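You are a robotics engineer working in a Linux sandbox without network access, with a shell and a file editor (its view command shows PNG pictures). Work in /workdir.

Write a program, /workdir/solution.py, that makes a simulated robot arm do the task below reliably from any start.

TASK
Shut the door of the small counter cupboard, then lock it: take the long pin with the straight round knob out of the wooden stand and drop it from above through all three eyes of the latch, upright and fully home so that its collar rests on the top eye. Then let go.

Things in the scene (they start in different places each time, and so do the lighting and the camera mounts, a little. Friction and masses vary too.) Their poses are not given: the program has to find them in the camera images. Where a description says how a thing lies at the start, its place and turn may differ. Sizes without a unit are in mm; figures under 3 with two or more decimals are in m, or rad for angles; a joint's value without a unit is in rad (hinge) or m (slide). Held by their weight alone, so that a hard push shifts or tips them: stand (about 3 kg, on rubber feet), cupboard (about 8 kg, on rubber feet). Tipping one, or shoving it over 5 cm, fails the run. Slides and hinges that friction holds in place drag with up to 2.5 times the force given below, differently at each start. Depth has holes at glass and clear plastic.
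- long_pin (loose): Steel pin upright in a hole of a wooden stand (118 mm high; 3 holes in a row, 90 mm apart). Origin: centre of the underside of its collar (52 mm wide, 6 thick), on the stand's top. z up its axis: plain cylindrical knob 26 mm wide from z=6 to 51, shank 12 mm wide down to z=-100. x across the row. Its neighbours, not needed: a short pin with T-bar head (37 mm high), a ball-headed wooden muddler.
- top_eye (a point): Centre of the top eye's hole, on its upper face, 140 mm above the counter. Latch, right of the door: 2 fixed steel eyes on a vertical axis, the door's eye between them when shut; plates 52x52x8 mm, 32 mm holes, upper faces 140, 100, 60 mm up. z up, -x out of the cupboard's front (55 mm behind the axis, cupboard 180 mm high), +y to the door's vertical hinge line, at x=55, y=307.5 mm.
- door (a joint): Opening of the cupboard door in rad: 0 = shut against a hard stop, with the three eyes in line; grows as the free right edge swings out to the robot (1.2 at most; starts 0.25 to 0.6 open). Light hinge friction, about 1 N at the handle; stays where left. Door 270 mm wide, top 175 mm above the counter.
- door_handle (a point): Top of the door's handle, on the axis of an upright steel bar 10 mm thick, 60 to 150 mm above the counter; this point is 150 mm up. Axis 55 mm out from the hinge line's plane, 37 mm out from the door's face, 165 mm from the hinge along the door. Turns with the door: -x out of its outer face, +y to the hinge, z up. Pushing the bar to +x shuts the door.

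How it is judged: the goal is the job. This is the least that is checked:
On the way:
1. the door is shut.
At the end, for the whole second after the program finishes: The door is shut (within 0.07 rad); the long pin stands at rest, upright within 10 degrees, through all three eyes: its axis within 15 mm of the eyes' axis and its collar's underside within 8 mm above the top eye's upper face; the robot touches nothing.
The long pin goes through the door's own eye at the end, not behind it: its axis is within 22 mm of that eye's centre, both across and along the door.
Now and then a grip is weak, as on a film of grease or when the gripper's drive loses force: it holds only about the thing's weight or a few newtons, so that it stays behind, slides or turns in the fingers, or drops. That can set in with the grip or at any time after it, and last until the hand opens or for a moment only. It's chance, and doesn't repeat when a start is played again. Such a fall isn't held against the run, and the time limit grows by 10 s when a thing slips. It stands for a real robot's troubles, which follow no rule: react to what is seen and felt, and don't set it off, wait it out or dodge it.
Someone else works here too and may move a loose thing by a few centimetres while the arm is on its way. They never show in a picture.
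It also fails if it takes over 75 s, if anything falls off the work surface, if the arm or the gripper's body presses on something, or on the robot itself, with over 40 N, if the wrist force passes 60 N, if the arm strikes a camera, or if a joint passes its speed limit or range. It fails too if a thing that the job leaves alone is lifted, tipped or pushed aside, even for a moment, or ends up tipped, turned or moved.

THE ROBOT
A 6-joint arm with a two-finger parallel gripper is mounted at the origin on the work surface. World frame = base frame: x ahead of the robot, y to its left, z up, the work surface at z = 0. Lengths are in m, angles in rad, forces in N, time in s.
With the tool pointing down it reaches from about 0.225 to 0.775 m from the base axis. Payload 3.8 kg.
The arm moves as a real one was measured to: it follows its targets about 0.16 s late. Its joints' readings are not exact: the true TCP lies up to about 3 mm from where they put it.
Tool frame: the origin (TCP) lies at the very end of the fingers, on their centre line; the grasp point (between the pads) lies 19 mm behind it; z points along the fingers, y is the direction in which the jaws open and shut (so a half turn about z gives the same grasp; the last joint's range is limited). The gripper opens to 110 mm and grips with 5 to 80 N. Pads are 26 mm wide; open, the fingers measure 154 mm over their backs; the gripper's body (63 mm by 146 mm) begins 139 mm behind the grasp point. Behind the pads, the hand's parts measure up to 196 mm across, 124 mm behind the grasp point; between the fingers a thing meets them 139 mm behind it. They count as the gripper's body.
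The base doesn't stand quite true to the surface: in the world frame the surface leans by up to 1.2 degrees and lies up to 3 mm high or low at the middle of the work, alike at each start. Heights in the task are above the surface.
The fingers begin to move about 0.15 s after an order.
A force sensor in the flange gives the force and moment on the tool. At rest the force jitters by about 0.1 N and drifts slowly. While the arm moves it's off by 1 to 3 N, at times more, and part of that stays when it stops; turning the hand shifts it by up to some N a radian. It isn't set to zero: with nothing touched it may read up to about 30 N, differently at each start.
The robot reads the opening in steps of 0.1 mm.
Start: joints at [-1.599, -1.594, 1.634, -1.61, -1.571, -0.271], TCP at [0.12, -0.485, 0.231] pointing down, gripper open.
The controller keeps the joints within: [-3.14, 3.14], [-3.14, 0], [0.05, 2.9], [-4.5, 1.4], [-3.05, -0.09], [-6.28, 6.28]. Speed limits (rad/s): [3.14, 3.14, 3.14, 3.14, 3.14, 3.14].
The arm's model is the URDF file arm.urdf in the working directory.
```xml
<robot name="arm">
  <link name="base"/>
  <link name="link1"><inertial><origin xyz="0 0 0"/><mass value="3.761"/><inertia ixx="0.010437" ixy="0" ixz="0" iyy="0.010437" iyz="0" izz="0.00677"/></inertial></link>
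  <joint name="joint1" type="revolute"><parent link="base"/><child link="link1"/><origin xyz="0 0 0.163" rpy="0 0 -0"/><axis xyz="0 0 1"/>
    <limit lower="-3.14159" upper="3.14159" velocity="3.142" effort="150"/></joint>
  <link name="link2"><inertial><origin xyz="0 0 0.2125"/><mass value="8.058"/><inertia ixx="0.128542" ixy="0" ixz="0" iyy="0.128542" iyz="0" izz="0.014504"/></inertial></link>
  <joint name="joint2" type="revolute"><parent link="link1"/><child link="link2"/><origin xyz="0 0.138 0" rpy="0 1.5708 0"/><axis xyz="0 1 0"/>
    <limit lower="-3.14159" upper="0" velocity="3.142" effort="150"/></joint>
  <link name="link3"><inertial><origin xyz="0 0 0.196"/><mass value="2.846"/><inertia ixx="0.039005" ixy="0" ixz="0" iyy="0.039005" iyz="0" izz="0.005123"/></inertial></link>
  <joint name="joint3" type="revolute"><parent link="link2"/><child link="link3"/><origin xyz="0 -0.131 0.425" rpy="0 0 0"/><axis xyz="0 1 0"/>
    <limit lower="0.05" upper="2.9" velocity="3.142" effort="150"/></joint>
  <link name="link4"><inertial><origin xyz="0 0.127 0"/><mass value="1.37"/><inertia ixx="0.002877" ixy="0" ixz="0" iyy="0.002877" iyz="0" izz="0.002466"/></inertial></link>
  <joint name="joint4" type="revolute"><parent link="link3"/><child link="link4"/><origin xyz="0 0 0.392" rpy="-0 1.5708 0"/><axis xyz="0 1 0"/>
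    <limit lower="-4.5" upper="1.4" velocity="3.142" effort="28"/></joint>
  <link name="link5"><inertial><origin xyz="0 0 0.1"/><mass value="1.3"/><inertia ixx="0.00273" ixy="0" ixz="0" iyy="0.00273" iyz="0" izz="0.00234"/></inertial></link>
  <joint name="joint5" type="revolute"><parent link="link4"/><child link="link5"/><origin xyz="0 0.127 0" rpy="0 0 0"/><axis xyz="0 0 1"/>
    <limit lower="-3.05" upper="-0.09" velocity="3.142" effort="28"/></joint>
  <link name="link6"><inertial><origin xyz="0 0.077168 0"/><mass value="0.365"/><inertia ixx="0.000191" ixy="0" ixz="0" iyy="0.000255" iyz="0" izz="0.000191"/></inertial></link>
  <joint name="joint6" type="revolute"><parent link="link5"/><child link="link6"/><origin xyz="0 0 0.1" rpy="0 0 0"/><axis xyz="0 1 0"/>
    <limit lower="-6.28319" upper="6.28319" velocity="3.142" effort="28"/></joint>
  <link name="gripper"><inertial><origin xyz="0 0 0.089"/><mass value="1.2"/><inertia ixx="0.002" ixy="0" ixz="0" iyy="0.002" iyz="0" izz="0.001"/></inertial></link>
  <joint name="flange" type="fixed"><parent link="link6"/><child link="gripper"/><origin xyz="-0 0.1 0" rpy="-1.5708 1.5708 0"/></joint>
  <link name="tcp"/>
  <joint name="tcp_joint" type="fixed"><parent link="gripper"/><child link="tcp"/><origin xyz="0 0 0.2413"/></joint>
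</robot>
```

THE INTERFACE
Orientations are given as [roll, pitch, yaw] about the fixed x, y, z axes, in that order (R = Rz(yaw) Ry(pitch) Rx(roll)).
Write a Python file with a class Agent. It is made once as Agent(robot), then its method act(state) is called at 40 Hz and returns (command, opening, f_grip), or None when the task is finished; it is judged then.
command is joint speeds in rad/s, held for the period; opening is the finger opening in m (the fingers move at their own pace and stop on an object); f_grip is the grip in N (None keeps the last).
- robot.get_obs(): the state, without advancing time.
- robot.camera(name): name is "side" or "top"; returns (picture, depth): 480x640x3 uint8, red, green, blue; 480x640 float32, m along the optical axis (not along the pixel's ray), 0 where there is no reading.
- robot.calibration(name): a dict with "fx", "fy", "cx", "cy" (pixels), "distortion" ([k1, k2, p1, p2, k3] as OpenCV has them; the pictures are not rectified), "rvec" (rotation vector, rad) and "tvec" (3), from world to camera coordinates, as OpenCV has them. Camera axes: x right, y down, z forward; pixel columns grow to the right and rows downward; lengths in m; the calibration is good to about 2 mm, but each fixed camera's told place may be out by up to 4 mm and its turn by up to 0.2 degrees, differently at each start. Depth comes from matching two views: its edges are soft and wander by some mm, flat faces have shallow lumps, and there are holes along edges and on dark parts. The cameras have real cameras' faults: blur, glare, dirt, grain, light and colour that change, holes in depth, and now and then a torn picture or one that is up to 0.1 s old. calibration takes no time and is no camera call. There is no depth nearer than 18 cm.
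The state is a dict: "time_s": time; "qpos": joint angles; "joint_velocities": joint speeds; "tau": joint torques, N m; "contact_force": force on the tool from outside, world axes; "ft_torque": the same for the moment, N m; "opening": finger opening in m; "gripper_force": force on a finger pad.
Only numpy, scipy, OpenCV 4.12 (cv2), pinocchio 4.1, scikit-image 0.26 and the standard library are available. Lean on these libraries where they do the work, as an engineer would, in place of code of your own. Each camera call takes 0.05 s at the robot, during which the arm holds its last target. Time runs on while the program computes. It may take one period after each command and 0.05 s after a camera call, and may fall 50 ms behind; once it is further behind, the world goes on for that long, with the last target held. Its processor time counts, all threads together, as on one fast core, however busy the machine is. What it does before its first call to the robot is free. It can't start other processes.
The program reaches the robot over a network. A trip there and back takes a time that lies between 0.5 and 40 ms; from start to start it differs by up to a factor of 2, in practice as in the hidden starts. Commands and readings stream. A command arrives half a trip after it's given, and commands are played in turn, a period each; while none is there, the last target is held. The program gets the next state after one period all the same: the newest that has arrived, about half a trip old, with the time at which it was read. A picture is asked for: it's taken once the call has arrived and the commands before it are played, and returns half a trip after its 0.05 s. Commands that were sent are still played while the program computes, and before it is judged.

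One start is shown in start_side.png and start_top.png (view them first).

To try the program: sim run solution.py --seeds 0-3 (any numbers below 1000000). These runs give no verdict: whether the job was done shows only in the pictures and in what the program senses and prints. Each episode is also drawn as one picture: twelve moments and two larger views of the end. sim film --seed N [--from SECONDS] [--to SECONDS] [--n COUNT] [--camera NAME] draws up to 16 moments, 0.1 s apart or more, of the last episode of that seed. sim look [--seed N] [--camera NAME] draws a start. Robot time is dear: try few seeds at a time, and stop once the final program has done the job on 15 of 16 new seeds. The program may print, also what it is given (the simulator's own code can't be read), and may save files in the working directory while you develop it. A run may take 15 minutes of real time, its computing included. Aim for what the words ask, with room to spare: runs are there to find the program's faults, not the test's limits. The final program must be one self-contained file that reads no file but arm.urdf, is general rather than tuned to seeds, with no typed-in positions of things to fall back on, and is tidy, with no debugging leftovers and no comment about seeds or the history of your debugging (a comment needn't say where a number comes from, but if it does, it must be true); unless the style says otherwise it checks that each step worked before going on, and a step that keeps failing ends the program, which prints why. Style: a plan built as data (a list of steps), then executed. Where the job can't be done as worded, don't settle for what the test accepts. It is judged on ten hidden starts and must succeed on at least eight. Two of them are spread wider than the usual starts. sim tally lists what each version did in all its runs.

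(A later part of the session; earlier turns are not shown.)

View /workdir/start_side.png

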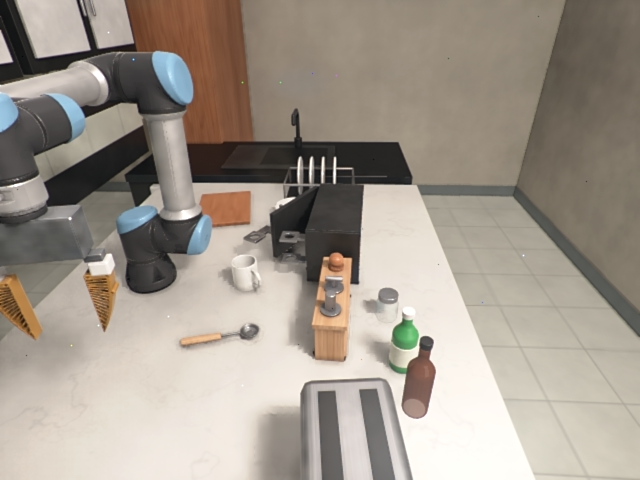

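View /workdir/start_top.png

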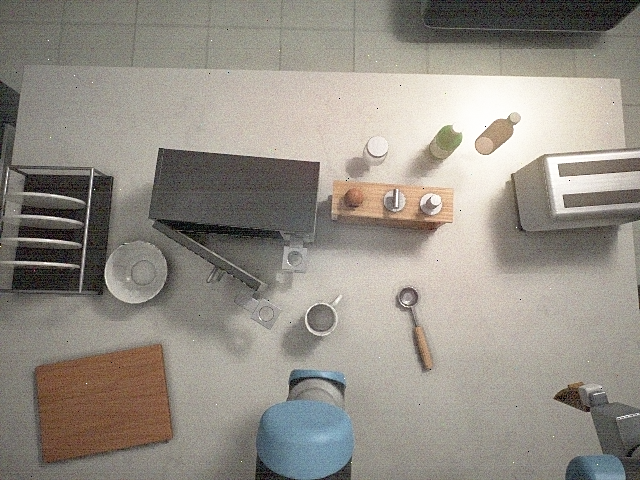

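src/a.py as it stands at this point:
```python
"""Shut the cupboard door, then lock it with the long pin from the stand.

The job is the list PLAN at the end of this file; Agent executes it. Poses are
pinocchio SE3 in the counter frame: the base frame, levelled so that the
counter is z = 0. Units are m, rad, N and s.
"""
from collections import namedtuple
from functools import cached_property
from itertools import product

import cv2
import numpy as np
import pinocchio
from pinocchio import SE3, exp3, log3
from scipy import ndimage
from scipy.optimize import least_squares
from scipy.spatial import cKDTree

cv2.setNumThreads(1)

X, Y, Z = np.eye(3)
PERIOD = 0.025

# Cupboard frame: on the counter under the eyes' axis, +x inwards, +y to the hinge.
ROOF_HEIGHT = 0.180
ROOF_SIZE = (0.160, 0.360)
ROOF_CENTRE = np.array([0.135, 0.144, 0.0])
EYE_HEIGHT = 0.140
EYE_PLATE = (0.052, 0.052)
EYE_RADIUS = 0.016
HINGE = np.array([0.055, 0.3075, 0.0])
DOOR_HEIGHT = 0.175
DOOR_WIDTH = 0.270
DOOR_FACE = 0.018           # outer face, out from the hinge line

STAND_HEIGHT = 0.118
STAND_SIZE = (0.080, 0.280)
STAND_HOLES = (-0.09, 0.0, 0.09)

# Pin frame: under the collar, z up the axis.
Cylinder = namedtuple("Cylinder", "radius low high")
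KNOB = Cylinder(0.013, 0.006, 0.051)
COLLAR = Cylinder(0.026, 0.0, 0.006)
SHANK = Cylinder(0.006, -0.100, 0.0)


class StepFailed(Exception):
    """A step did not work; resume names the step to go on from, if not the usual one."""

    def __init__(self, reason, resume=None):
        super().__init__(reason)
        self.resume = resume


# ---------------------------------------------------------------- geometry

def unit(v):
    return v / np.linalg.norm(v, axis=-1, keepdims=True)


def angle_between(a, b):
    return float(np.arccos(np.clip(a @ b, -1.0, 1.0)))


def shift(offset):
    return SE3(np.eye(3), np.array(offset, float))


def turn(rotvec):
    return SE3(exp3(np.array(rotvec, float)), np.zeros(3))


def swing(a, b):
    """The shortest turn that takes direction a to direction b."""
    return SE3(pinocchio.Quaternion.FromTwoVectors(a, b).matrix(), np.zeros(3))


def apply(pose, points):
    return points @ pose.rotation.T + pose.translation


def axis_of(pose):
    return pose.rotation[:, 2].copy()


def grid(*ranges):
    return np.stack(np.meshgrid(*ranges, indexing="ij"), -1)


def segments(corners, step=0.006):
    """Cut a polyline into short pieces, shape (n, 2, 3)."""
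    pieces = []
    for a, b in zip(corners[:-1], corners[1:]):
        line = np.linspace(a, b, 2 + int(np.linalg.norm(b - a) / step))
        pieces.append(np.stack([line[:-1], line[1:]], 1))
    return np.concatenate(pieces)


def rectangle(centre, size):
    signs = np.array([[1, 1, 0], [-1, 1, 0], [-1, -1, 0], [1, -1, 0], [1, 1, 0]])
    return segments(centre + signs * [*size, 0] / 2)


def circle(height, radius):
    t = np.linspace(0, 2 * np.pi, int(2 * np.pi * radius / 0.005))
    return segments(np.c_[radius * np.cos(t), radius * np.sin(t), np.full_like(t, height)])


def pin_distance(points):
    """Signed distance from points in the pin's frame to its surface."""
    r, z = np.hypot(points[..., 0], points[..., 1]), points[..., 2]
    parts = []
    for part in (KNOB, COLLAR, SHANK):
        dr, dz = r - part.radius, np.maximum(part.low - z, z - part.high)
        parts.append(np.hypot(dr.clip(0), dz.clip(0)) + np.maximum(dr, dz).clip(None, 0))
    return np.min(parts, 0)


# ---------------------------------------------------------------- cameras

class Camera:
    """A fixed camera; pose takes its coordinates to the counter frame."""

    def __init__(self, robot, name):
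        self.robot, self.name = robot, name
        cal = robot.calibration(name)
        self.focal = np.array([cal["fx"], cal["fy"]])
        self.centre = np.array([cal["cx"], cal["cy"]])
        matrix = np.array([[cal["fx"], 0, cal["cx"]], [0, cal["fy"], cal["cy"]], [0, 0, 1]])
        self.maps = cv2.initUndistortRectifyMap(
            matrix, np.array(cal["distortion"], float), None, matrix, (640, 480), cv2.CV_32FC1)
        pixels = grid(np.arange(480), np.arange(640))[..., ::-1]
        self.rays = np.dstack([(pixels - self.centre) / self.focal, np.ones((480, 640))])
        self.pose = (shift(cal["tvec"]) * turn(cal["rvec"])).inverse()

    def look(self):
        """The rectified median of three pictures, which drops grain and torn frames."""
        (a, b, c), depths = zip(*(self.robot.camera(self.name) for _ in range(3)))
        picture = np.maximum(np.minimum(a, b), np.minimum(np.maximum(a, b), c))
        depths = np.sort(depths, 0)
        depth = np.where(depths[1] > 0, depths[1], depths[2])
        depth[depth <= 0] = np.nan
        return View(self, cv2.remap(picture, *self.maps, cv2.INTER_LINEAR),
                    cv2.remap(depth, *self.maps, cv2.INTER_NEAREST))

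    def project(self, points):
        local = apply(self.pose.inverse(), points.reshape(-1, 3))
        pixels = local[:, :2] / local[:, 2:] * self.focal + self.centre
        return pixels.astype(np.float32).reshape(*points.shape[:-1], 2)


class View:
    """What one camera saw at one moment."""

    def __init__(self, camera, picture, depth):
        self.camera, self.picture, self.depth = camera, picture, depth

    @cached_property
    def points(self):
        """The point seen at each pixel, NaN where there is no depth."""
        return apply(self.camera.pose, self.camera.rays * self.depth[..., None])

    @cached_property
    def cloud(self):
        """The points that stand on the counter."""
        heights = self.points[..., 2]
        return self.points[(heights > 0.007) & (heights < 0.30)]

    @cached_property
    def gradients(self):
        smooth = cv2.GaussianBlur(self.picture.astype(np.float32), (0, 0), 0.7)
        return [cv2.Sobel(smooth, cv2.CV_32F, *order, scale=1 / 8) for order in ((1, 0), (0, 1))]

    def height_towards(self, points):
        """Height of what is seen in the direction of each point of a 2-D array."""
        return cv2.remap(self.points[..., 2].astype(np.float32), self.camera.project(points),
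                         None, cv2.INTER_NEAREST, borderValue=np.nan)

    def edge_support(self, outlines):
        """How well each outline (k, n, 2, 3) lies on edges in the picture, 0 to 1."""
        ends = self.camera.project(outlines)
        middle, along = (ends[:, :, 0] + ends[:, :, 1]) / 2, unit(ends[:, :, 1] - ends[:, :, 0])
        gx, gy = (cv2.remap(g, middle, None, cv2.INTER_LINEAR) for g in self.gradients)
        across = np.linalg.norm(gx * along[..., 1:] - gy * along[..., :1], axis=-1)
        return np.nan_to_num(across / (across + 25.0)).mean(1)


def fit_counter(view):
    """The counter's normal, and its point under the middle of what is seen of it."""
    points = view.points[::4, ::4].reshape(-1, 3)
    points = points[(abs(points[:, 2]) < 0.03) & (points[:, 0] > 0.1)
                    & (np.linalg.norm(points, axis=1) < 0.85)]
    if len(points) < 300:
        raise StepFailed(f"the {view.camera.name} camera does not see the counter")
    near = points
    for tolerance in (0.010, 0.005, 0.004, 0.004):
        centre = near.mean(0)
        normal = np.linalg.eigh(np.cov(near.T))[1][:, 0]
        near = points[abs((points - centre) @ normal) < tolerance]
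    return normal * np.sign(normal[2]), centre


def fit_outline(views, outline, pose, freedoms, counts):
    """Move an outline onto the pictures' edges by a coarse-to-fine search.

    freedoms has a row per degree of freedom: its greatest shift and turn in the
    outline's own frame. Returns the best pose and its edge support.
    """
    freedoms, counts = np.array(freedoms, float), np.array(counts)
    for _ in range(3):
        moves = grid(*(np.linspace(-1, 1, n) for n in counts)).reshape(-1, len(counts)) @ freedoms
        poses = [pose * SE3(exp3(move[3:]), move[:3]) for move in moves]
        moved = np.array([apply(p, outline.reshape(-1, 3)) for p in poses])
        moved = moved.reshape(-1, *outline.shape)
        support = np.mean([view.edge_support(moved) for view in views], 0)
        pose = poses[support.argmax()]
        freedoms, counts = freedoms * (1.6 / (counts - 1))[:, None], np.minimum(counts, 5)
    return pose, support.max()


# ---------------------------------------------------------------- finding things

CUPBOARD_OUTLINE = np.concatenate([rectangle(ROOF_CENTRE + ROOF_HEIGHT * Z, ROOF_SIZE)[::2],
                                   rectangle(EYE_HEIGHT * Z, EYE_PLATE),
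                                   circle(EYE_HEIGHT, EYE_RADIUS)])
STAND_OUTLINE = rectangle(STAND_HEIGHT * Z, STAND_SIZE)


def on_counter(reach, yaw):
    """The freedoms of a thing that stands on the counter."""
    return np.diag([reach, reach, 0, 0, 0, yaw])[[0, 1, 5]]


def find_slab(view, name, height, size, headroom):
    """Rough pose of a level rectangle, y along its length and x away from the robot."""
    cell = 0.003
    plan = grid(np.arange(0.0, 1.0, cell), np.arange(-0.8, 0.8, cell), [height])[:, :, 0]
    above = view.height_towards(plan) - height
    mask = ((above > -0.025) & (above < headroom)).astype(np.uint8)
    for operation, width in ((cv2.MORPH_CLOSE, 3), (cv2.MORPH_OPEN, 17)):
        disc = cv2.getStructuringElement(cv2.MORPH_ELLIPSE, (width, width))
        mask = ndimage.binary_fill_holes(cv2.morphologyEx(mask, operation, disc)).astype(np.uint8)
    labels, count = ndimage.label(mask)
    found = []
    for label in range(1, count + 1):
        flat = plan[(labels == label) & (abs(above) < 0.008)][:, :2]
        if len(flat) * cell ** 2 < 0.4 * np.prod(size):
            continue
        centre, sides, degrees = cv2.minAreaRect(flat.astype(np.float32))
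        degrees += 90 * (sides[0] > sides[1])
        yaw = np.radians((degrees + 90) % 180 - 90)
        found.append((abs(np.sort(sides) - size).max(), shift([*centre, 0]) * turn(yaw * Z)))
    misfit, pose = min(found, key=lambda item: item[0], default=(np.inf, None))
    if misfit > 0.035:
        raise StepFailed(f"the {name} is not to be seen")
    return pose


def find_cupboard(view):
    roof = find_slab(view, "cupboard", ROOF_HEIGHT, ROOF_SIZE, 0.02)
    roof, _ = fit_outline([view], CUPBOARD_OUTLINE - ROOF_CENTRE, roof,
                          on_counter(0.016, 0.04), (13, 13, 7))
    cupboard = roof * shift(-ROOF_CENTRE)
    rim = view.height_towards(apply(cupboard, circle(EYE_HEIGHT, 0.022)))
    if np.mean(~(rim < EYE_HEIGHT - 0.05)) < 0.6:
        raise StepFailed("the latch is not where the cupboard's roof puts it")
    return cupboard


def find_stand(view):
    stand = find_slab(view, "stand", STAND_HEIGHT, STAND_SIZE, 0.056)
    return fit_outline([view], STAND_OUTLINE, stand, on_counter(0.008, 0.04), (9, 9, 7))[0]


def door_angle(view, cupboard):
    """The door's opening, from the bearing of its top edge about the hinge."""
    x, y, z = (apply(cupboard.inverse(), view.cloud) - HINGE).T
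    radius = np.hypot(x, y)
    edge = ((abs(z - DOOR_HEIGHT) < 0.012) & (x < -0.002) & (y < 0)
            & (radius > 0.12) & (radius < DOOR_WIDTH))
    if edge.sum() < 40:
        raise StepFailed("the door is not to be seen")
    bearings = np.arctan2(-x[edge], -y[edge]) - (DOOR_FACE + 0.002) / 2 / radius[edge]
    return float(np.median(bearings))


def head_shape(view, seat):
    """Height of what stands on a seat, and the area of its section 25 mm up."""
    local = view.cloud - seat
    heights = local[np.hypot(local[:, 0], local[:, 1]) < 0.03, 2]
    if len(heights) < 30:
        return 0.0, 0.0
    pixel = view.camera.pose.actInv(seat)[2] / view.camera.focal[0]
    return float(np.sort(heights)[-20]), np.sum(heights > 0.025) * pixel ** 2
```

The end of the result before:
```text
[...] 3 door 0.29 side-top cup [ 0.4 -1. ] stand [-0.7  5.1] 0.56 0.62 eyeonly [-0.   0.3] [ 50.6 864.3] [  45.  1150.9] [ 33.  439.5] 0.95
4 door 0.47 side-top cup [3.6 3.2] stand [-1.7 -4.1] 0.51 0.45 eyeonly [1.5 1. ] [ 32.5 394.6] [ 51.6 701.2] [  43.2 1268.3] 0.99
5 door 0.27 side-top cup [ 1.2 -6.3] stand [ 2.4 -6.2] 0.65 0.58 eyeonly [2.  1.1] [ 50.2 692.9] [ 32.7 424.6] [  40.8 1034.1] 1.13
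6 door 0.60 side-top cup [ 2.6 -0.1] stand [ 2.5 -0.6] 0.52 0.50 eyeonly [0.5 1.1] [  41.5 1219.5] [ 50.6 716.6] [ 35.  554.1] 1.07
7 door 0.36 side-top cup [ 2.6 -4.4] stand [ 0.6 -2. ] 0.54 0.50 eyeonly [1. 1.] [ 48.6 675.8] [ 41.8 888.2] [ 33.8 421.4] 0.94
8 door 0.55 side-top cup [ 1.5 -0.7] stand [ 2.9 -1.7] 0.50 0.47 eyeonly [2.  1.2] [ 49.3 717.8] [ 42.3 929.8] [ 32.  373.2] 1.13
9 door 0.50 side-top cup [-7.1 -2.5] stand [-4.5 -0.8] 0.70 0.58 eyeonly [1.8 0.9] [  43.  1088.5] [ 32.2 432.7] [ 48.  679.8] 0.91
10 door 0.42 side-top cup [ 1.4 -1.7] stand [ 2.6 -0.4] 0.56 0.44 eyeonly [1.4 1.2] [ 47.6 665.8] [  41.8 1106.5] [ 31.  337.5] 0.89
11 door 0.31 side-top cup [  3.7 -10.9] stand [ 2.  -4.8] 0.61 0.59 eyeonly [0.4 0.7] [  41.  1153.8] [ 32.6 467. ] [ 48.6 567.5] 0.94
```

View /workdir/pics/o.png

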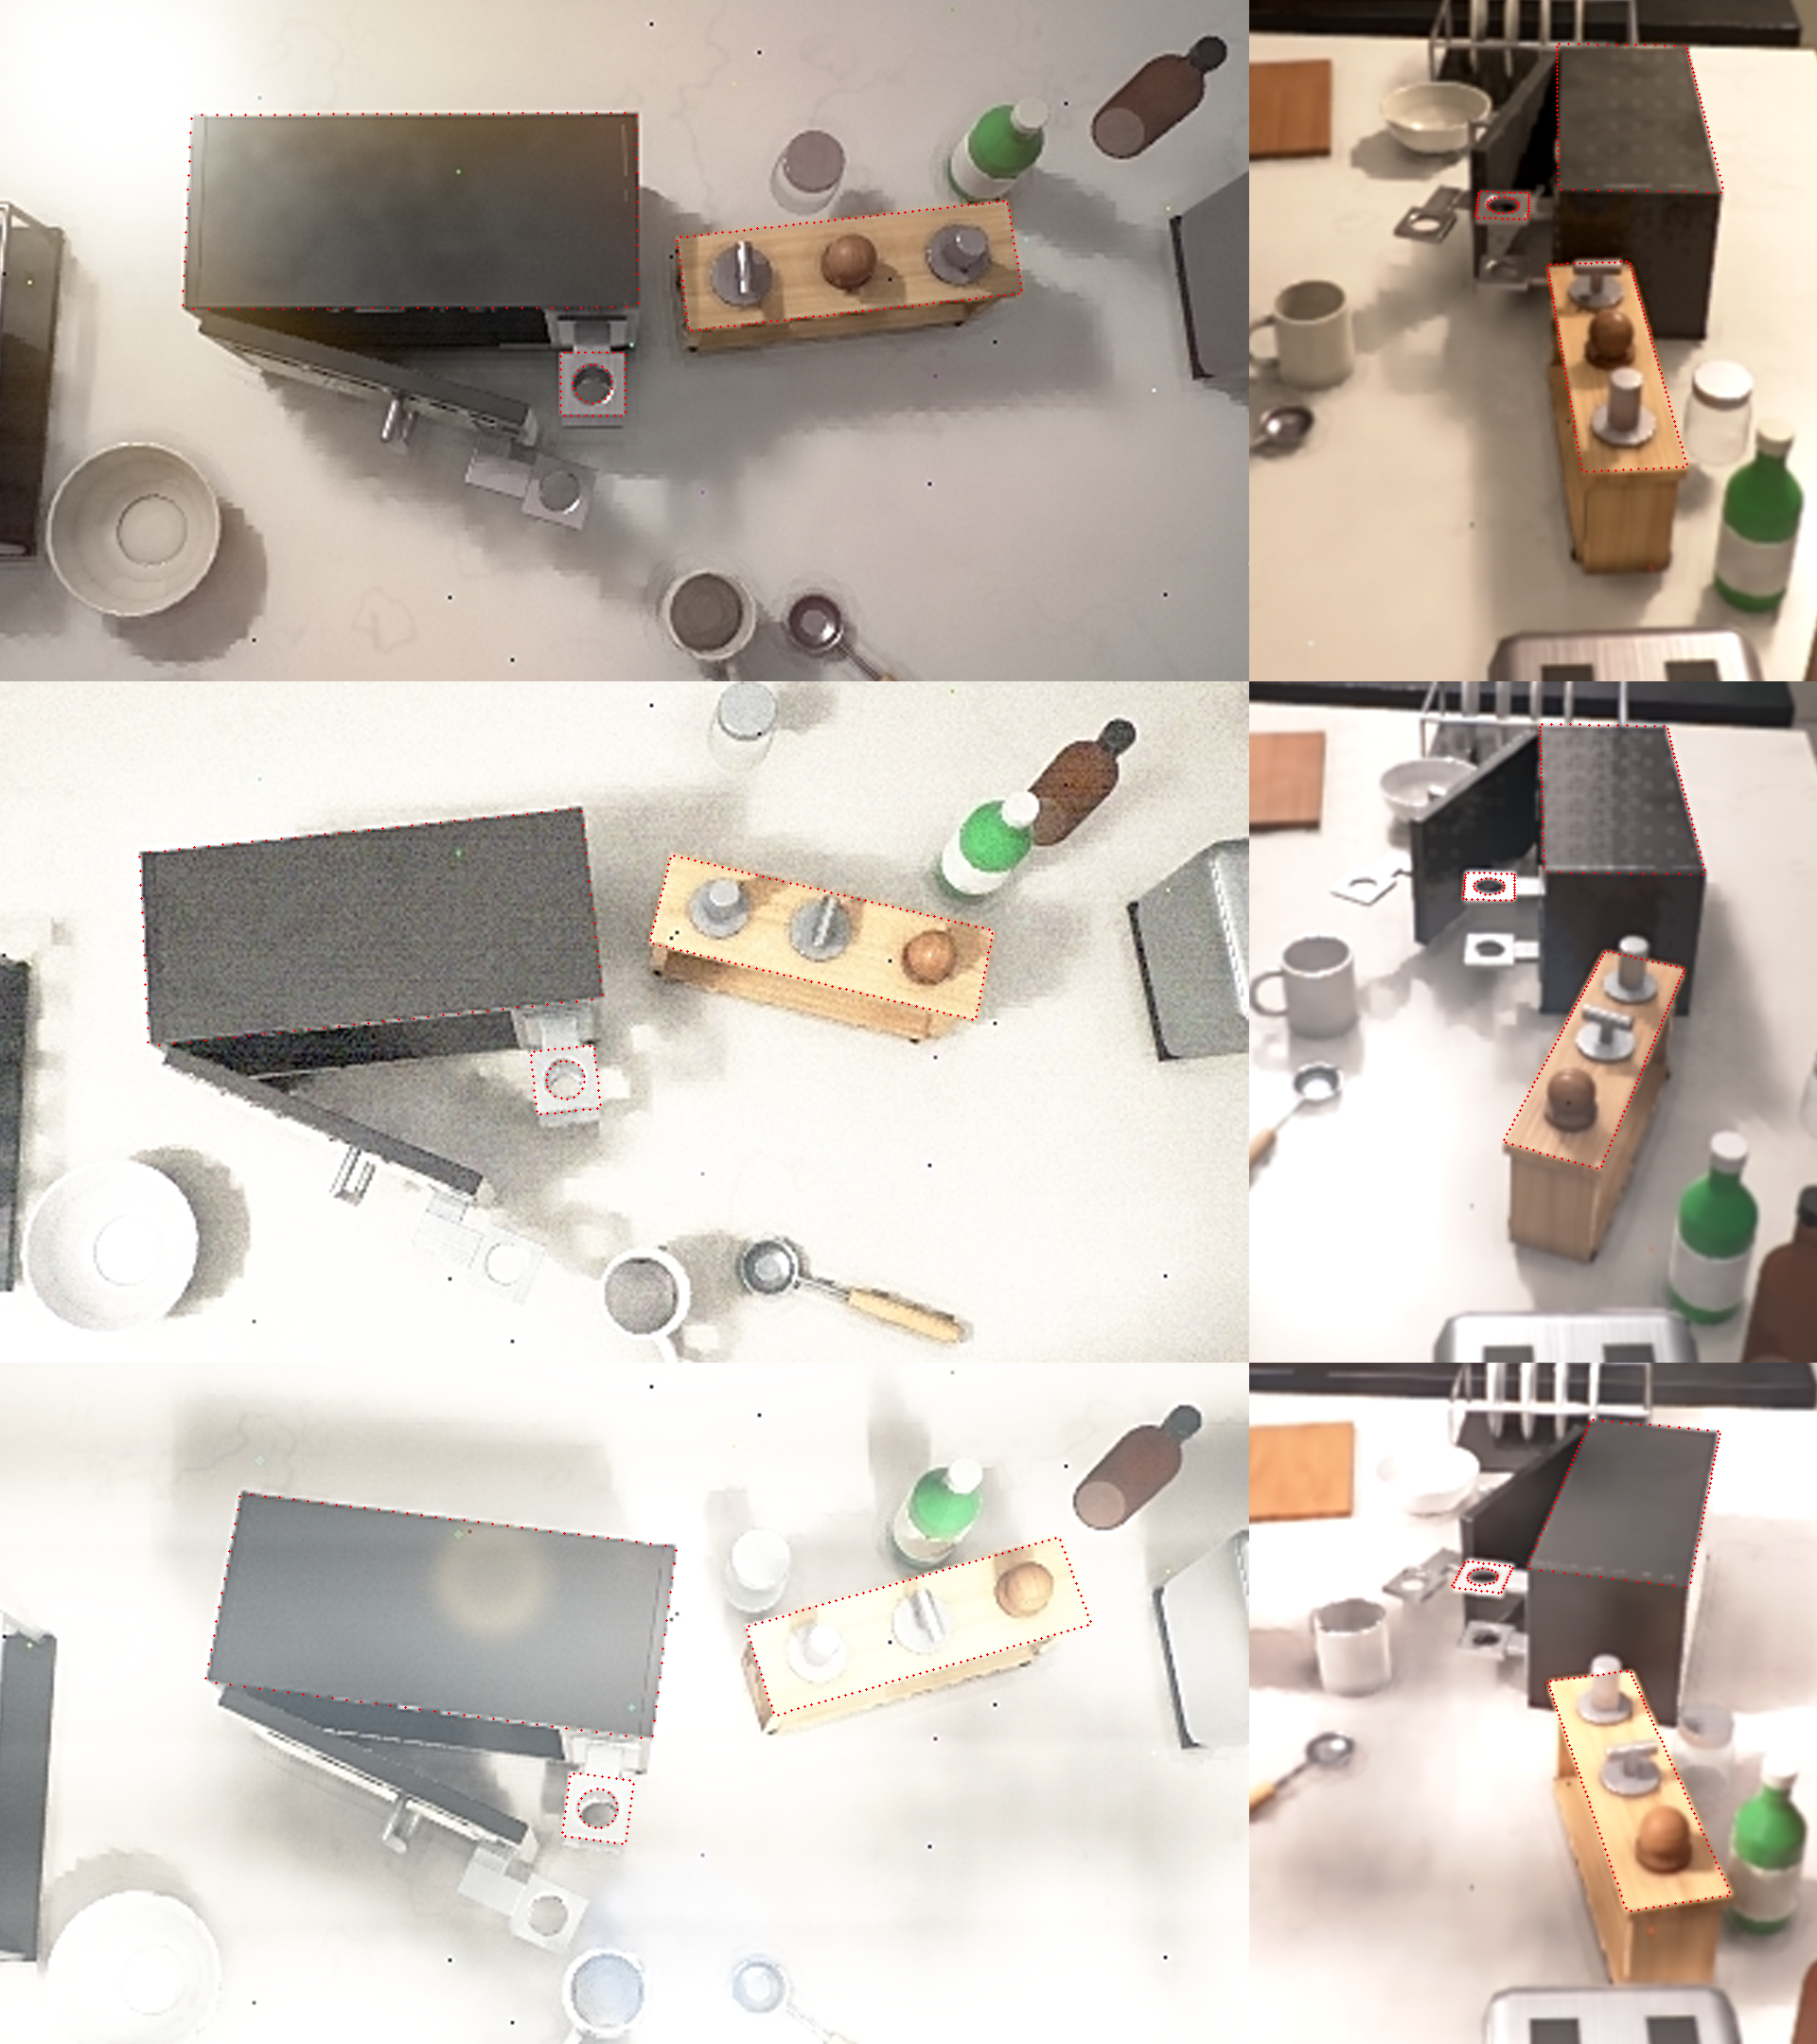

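```bash
cd /workdir; python3 - <<'E'
s=open('src/a.py').read()
s=s.replace("[0.135, 0.144, 0.0]","[0.134, 0.143, 0.0]")
a=s.index("def fit_outline");b=s.index("# ---------------------------------------------------------------- finding")
s=s[:a]+'''def level_cameras(cameras):
    """Refer the cameras to the mean of the counter planes they see; returns the base's pose."""
    planes = [fit_counter(camera.look()) for camera in cameras]
    up = unit(sum(normal for normal, _ in planes))
    base = swing(up, Z)
    base = shift(-Z * np.mean([(base * centre)[2] for _, centre in planes])) * base
    for camera, (normal, centre) in zip(cameras, planes):
        mount = shift(camera.pose.translation)
        change = base * mount * swing(normal, up) * mount.inverse()
        camera.pose = shift(-Z * (change * centre)[2]) * change * camera.pose
    return base


def fit_outline(outlines, pose, freedoms, counts):
    """Move a thing's outlines, given per view, onto the pictures' edges, coarse to fine.

    freedoms has a row per degree of freedom: its greatest shift and turn in the
    thing's own frame. Returns the best pose and its edge support.
    """
    freedoms, counts = np.array(freedoms, float), np.array(counts)
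    for _ in range(3):
        moves = grid(*(np.linspace(-1, 1, n) for n in counts)).reshape(-1, len(counts)) @ freedoms
        poses = [pose * SE3(exp3(move[3:]), move[:3]) for move in moves]
        support = np.zeros(len(poses))
        for view, outline in outlines.items():
            moved = np.array([apply(p, outline.reshape(-1, 3)) for p in poses])
            support += view.edge_support(moved.reshape(-1, *outline.shape)) / len(outlines)
        pose = poses[support.argmax()]
        freedoms, counts = freedoms * (1.6 / (counts - 1))[:, None], np.minimum(counts, 5)
    return pose, support.max()


'''+s[b:]
s=s.replace("fit_outline([view], CUPBOARD_OUTLINE - ROOF_CENTRE, roof","fit_outline({view: CUPBOARD_OUTLINE - ROOF_CENTRE}, roof").replace("fit_outline([view], STAND_OUTLINE, stand","fit_outline({view: STAND_OUTLINE}, stand")
s=s.replace("and its point under the middle of what","and the middle of what")
open('src/a.py','w').write(s)
E
cat > src/b.py <<'E'

def pin_outline(view, pin):
    """The edges of the pin that a camera can see, in the pin's frame."""
    lens = pin.actInv(view.camera.pose.translation)
    sideways = unit(np.cross(Z, lens))
    pieces = [segments([side * part.radius * sideways + z * Z for z in (part.low, part.high)])
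              for part in (KNOB, SHANK) for side in (-1, 1)]
    pieces += [circle(KNOB.high, KNOB.radius), circle(COLLAR.high, COLLAR.radius),
               circle(COLLAR.low, COLLAR.radius), circle(SHANK.low, SHANK.radius)]
    pieces = np.concatenate(pieces)
    sight = pieces.mean(1)[:, None] + np.arange(0.002, 0.1, 0.002)[:, None] * unit(lens)
    return pieces[pin_distance(sight).min(1) > -0.0008]


def seated_pin(view, seat):
    """The long pin's pose if it stands with its collar at seat, else None."""
    height, section = head_shape(view, seat)
    if not (KNOB.high - 0.0065 < height < KNOB.high + 0.008 and section < 0.00105):
        return None
    head = pin_outline(view, shift(seat))
    head = head[head[..., 2].min(1) > 0]
    return fit_outline({view: head}, shift(seat), on_counter(0.005, 0)[:2], (9, 9))[0]


def pin_in_stand(view):
    stand = find_stand(view)
    seats = apply(stand, np.array([[0, y, STAND_HEIGHT] for y in STAND_HOLES]))
    return seated_pin(view, max(seats, key=lambda seat: head_shape(view, seat)))

E
cat > src/c.py <<'E'

# ---------------------------------------------------------------- the arm

def progress(duration, ramp):
    """Share of a move done after each period: steady, with smooth ramps at both ends."""
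    ramp = min(ramp, max(duration, 0.1))
    t = np.arange(PERIOD / 2, max(duration, ramp) + ramp, PERIOD)
    speed = 1 - np.cos(np.pi * np.minimum(np.minimum(t, t[::-1]) / ramp, 1))
    return np.cumsum(speed) / speed.sum()


def between(start, goal, share):
    turned = start.rotation @ exp3(share * log3(start.rotation.T @ goal.rotation))
    return SE3(turned, start.translation + share * (goal.translation - start.translation))


class Arm:
    """Kinematics and moves. A move is a generator that yields one command a period."""

    JOINT_SPEED = 1.6
    LIMIT_MARGIN = 0.08

    def __init__(self, state):
        self.model = pinocchio.buildModelFromUrdf("arm.urdf")
        self.data = self.model.createData()
        self.tcp = self.model.getFrameId("tcp")
        self.base = SE3.Identity()
        self.state = state
        self.target = np.array(state["qpos"], float)
        self.opening, self.grip = min(state["opening"], 0.11), None

    @property
    def force(self):
        return self.base.rotation @ self.state["contact_force"]

    @property
    def pose(self):
        return self.forward(self.state["qpos"])

    @property
    def target_pose(self):
        return self.forward(self.target)

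    def forward(self, joints):
        pinocchio.framesForwardKinematics(self.model, self.data, np.asarray(joints, float))
        return self.base * self.data.oMf[self.tcp]

    def inverse(self, pose, joints):
        """Joint angles near the given ones that put the tool at pose, or None."""
        low = self.model.lowerPositionLimit + self.LIMIT_MARGIN
        high = self.model.upperPositionLimit - self.LIMIT_MARGIN
        for _ in range(60):
            gap = self.forward(joints).actInv(pose)
            error = np.concatenate([gap.translation, log3(gap.rotation)])
            if np.linalg.norm(error) < 1e-5:
                return joints
            jacobian = pinocchio.computeFrameJacobian(self.model, self.data, joints, self.tcp)
            step = np.linalg.solve(jacobian.T @ jacobian + 1e-5 * np.eye(6), jacobian.T @ error)
            joints = np.clip(joints + step * min(1, 0.4 / abs(step).max()), low, high)
        return None

    def command(self, joints):
        speeds, self.target = (joints - self.target) / PERIOD, joints
        return speeds, self.opening, self.grip

    def wait(self, seconds):
        for _ in range(round(seconds / PERIOD)):
            yield self.command(self.target)

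    def settle(self):
        yield from self.wait(0.25)

    def follow(self, path, duration, ramp, stop=None):
        """Run along a joint path. If stop() fires, go back to where it did and return True."""
        path = np.array(path)
        knots = np.linspace(0, 1, len(path))
        longest = abs(np.diff(path, axis=0)).max() * (len(path) - 1)
        sent = [self.target]
        for share in progress(max(duration, longest / self.JOINT_SPEED), ramp):
            sent.append(np.array([np.interp(share, knots, joint) for joint in path.T]))
        sent += sent[-1:] * (8 if stop else 0)
        for count, joints in enumerate(sent[1:], 1):
            yield self.command(joints)
            if stop and stop():
                lead = np.linalg.norm(sent[:count + 1] - self.state["qpos"], axis=1)
                here = sent[lead.argmin()]
                periods = 1 + int(abs(here - joints).max() / (0.5 * PERIOD))
                for back in np.linspace(joints, here, periods + 1)[1:]:
                    yield self.command(back)
                return True
        return False

    def swing_to(self, joints, speed=JOINT_SPEED):
        yield from self.follow([self.target, joints], abs(joints - self.target).max() / speed, 0.4)

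    def trace(self, poses, speed, stop=None):
        """Take the tool through evenly spaced poses."""
        path = [self.target]
        for pose in poses:
            path.append(self.inverse(pose, path[-1]))
            if path[-1] is None:
                raise StepFailed("the place is out of reach")
        places = [pose.translation for pose in (self.target_pose, *poses)]
        length = np.linalg.norm(np.diff(places, axis=0), axis=1).sum()
        return (yield from self.follow(path, length / speed, 0.3, stop))

    def line(self, goal, speed, stop=None):
        start = self.target_pose
        poses = [between(start, goal, share) for share in np.linspace(0, 1, 17)[1:]]
        return (yield from self.trace(poses, speed, stop))

    def step(self, offset, speed, stop=None):
        return (yield from self.line(shift(offset) * self.target_pose, speed, stop))

    def feels(self, limit, direction=None):
        """A test for the force having changed by limit from now, along direction if given."""
        rest = self.force
        if direction is None:
            return lambda: np.linalg.norm(self.force - rest) > limit
        return lambda: (self.force - rest) @ direction > limit

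    def fingers(self, opening, grip=None):
        """Order an opening and wait until the fingers stand still."""
        self.opening, self.grip = opening, grip
        yield from self.wait(0.25)
        for _ in range(30):
            before = self.state["opening"]
            yield from self.wait(0.1)
            if abs(self.state["opening"] - before) < 0.0003:
                return

E
cat > src/proto.py <<'E'
import pickle,time
np.set_printoptions(precision=1,suppress=True,linewidth=200)
DOWN=turn(np.pi*Y)
class Rec:
    def __init__(s,r): s.r=r;s.shots=[]
    def calibration(s,n): return s.r.calibration(n)
    def camera(s,n): return s.r.camera(n)
class Agent:
    def __init__(s,r):
        s.top,s.side=Camera(r,'top'),Camera(r,'side');s.arm=Arm(r.get_obs());s.g=s.run();s.log=[];s.shots=[];s.tag=''
    def act(s,st):
        s.arm.state=st;c=next(s.g,None)
        s.log.append((s.tag,st['time_s'],*s.arm.pose.translation,*s.arm.target_pose.translation,*s.arm.force,st['opening'],st['gripper_force']))
        if c is None:
            f='data/p_%d.pkl'%(time.time_ns()%10**8);pickle.dump((s.log,s.shots),open(f,'wb'));print(f)
        return c
    def shot(s,tag):
        vs=[s.top.look(),s.side.look()]
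        s.shots.append((tag,s.arm.pose.homogeneous,[(v.camera.pose.homogeneous,v.picture,v.depth) for v in vs]));return vs
    def run(s):
        arm=s.arm;arm.base=level_cameras([s.top,s.side]);print(arm.pose)
        top,side=s.shot('start');cup=find_cupboard(top);a=door_angle(top,cup)
        cs,_=fit_outline({side:CUPBOARD_OUTLINE},cup,on_counter(.018,0)[:2],(15,15));print('side-top',cup.actInv(cs).translation*1e3)
        arm.opening=0;arm.grip=20
        yield from arm.step(.09*Z,.3);park=arm.target
        def at(a,gap,z=.14): return cup*shift(HINGE)*turn(-a*Z)*shift([-DOOR_FACE-.013-gap,-.222,z])*DOWN
        def ik(p):
            q=park.copy();q[0]=np.arctan2(p.translation[1],p.translation[0])-.27;return arm.inverse(p,q)
        q=ik(at(a,.025,.25));print(q);s.tag='swing'
        yield from arm.swing_to(q);s.tag='down'
        yield from arm.line(at(a,.025),.15);s.tag='arc'
        yield from arm.line(at(a,.01),.1)
        yield from arm.trace([at(x,.01) for x in np.linspace(a,0,16)[1:]],.08);yield from arm.settle();s.tag='press'
        hit=yield from arm.line(at(0,-.015),.01,arm.feels(7,-cup.rotation[:,0]));yield from arm.settle()
        print('door',hit,at(0,0).actInv(arm.pose).translation*-1e3);s.tag='back'
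        yield from arm.line(at(0,.02),.08);yield from arm.line(at(0,.02,.26),.3)
        yield from arm.swing_to(park);yield from arm.settle()
        top,side=s.shot('shut');c2=find_cupboard(top);print('cup2',cup.actInv(c2).translation*1e3,door_angle(top,c2))
        pin=pin_in_stand(top);arm.opening=.06
        g=shift(pin.translation+.014*Z)*SE3(cup.rotation,0*Z)*DOWN
        yield from arm.swing_to(ik(shift(.11*Z)*g));yield from arm.settle();s.shot('hover');s.tag='desc'
        print('hit',(yield from arm.line(g,.08,arm.feels(8))));s.tag='close';s.shot('around')
        yield from arm.fingers(0,10);yield from arm.wait(.2);yield from arm.fingers(0,30);s.tag='lift'
        yield from arm.step(.12*Z,.12);yield from arm.settle();s.shot('lift1')
        yield from arm.step(.07*Z,.15);yield from arm.settle();s.shot('lift2');s.tag='carry'
        e=cup*shift(.154*Z)*DOWN
        yield from arm.line(shift(.165*Z)*e,.25);yield from arm.settle();s.shot('over')
        yield from arm.line(shift(.112*Z)*e,.1);yield from arm.settle();s.shot('over2');s.tag='ins'
        yield from arm.line(shift(.085*Z)*e,.025,arm.feels(6));p0=arm.target_pose
        for d in (X,-X,Y,-Y):
            s.tag='probe';h=yield from arm.step(cup.rotation@d*.02,.012,arm.feels(3,-cup.rotation@d));print(d,h,cup.actInv(arm.target_pose).translation*1e3)
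            yield from arm.line(p0,.03);yield from arm.settle()
        s.tag='seat';h=yield from arm.line(shift(-.01*Z)*e,.025,arm.feels(6));yield from arm.settle();print('seat',h,e.actInv(arm.pose).translation*1e3);e=arm.target_pose
        s.tag='open';yield from arm.fingers(.06);yield from arm.step(.12*Z,.2);yield from arm.swing_to(park);yield from arm.settle();s.shot('end')
E
cat src/{a,b,c,proto}.py > proto.py; sim run proto.py --seeds 0-2
```

```text
seed 0: ran (42.69 s, 0.24 s of it while the program computed)
  peaks (forces smoothed over 0.04 s; joint_speed as a share of its limit): {'wrist_N': 19.15, 'joint_speed': 0.51}
  printed:
      R =
      -0.24045   0.970652 0.00419947
      0.970567   0.240365  0.0149638
     0.0135152 0.00767392  -0.999879
      p =  0.11926 -0.48873 0.222599
    
    side-top [-1.4 -6.3  0. ]
    [ 0.2 -1.6  1.6 -1.6 -1.6  0.8]
    door True [-3.3 -0.  -0.2]
    cup2 [1.6 0.2 0. ] 0.005472191918684241
    hit False
    [1. 0. 0.] True [ 12.8   0.  239. ]
    [-1. -0. -0.] True [-15.5   0.  239. ]
    [0. 1. 0.] True [ -0.   10.7 239. ]
    [-0. -1. -0.] True [ -0.  -12.8 239. ]
    seat True [-0.1  0.   0.8]
    data/p_30473480.pkl
seed 1: ran (46.03 s, 0.17 s of it while the program computed)
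  peaks (forces smoothed over 0.04 s; joint_speed as a share of its limit): {'wrist_N': 13.15, 'joint_speed': 0.51}
  printed:
      R =
      -0.24044   0.970654 0.00445178
      0.970575   0.240353  0.0146317
     0.0131323 0.00783884  -0.999883
      p =  0.119202 -0.488663  0.222684
    
    side-top [ 4.1 -5.8  0. ]
    [ 0.3 -1.8  1.7 -1.5 -1.6  0.5]
    door True [ 2.5  0.  -0.2]
    cup2 [0.6 0.5 0. ] 0.0034509246853628647
    hit False
    [1. 0. 0.] False [ 20.   0. 239.]
    [-1. -0. -0.] False [-20.   0. 239.]
    [0. 1. 0.] True [ -0.   12.5 239. ]
    [-0. -1. -0.] True [ -0.  -18.8 239. ]
    seat True [ 0.1  0.  -3.9]
    data/p_46694324.pkl
seed 2: ran (43.73 s, 0.21 s of it while the program computed)
  peaks (forces smoothed over 0.04 s; joint_speed as a share of its limit): {'wrist_N': 15.1, 'joint_speed': 0.51}; upsets: ['cupboard was moved 19 mm at 5.6 s']
  printed:
      R =
       -0.240406     0.970672 -0.000487656
        0.970538     0.240381    0.0165271
       0.0161596   0.00349993    -0.999863
      p =  0.120327 -0.489083  0.223339
    
    side-top [-2.   0.4  0. ]
    [-0.  -1.9  1.8 -1.5 -1.6  0.5]
    door True [10.9  0.  -0.2]
    cup2 [18.2 -6.9  0. ] 0.005813219874422848
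    hit False
    [1. 0. 0.] False [ 20.    0.  253.4]
    [-1. -0. -0.] False [-20.    0.  253.4]
    [0. 1. 0.] False [ -0.   20.  253.4]
    [-0. -1. -0.] False [ -0.  -20.  253.4]
    seat True [ -0.2  -0.1 -99. ]
    data/p_25741243.pkl
seed 0 drawn, picture: /workdir/pics/film_15_0.png
seed 1 drawn, picture: /workdir/pics/film_15_1.png
seed 2 drawn, picture: /workdir/pics/film_15_2.png
3 run
```

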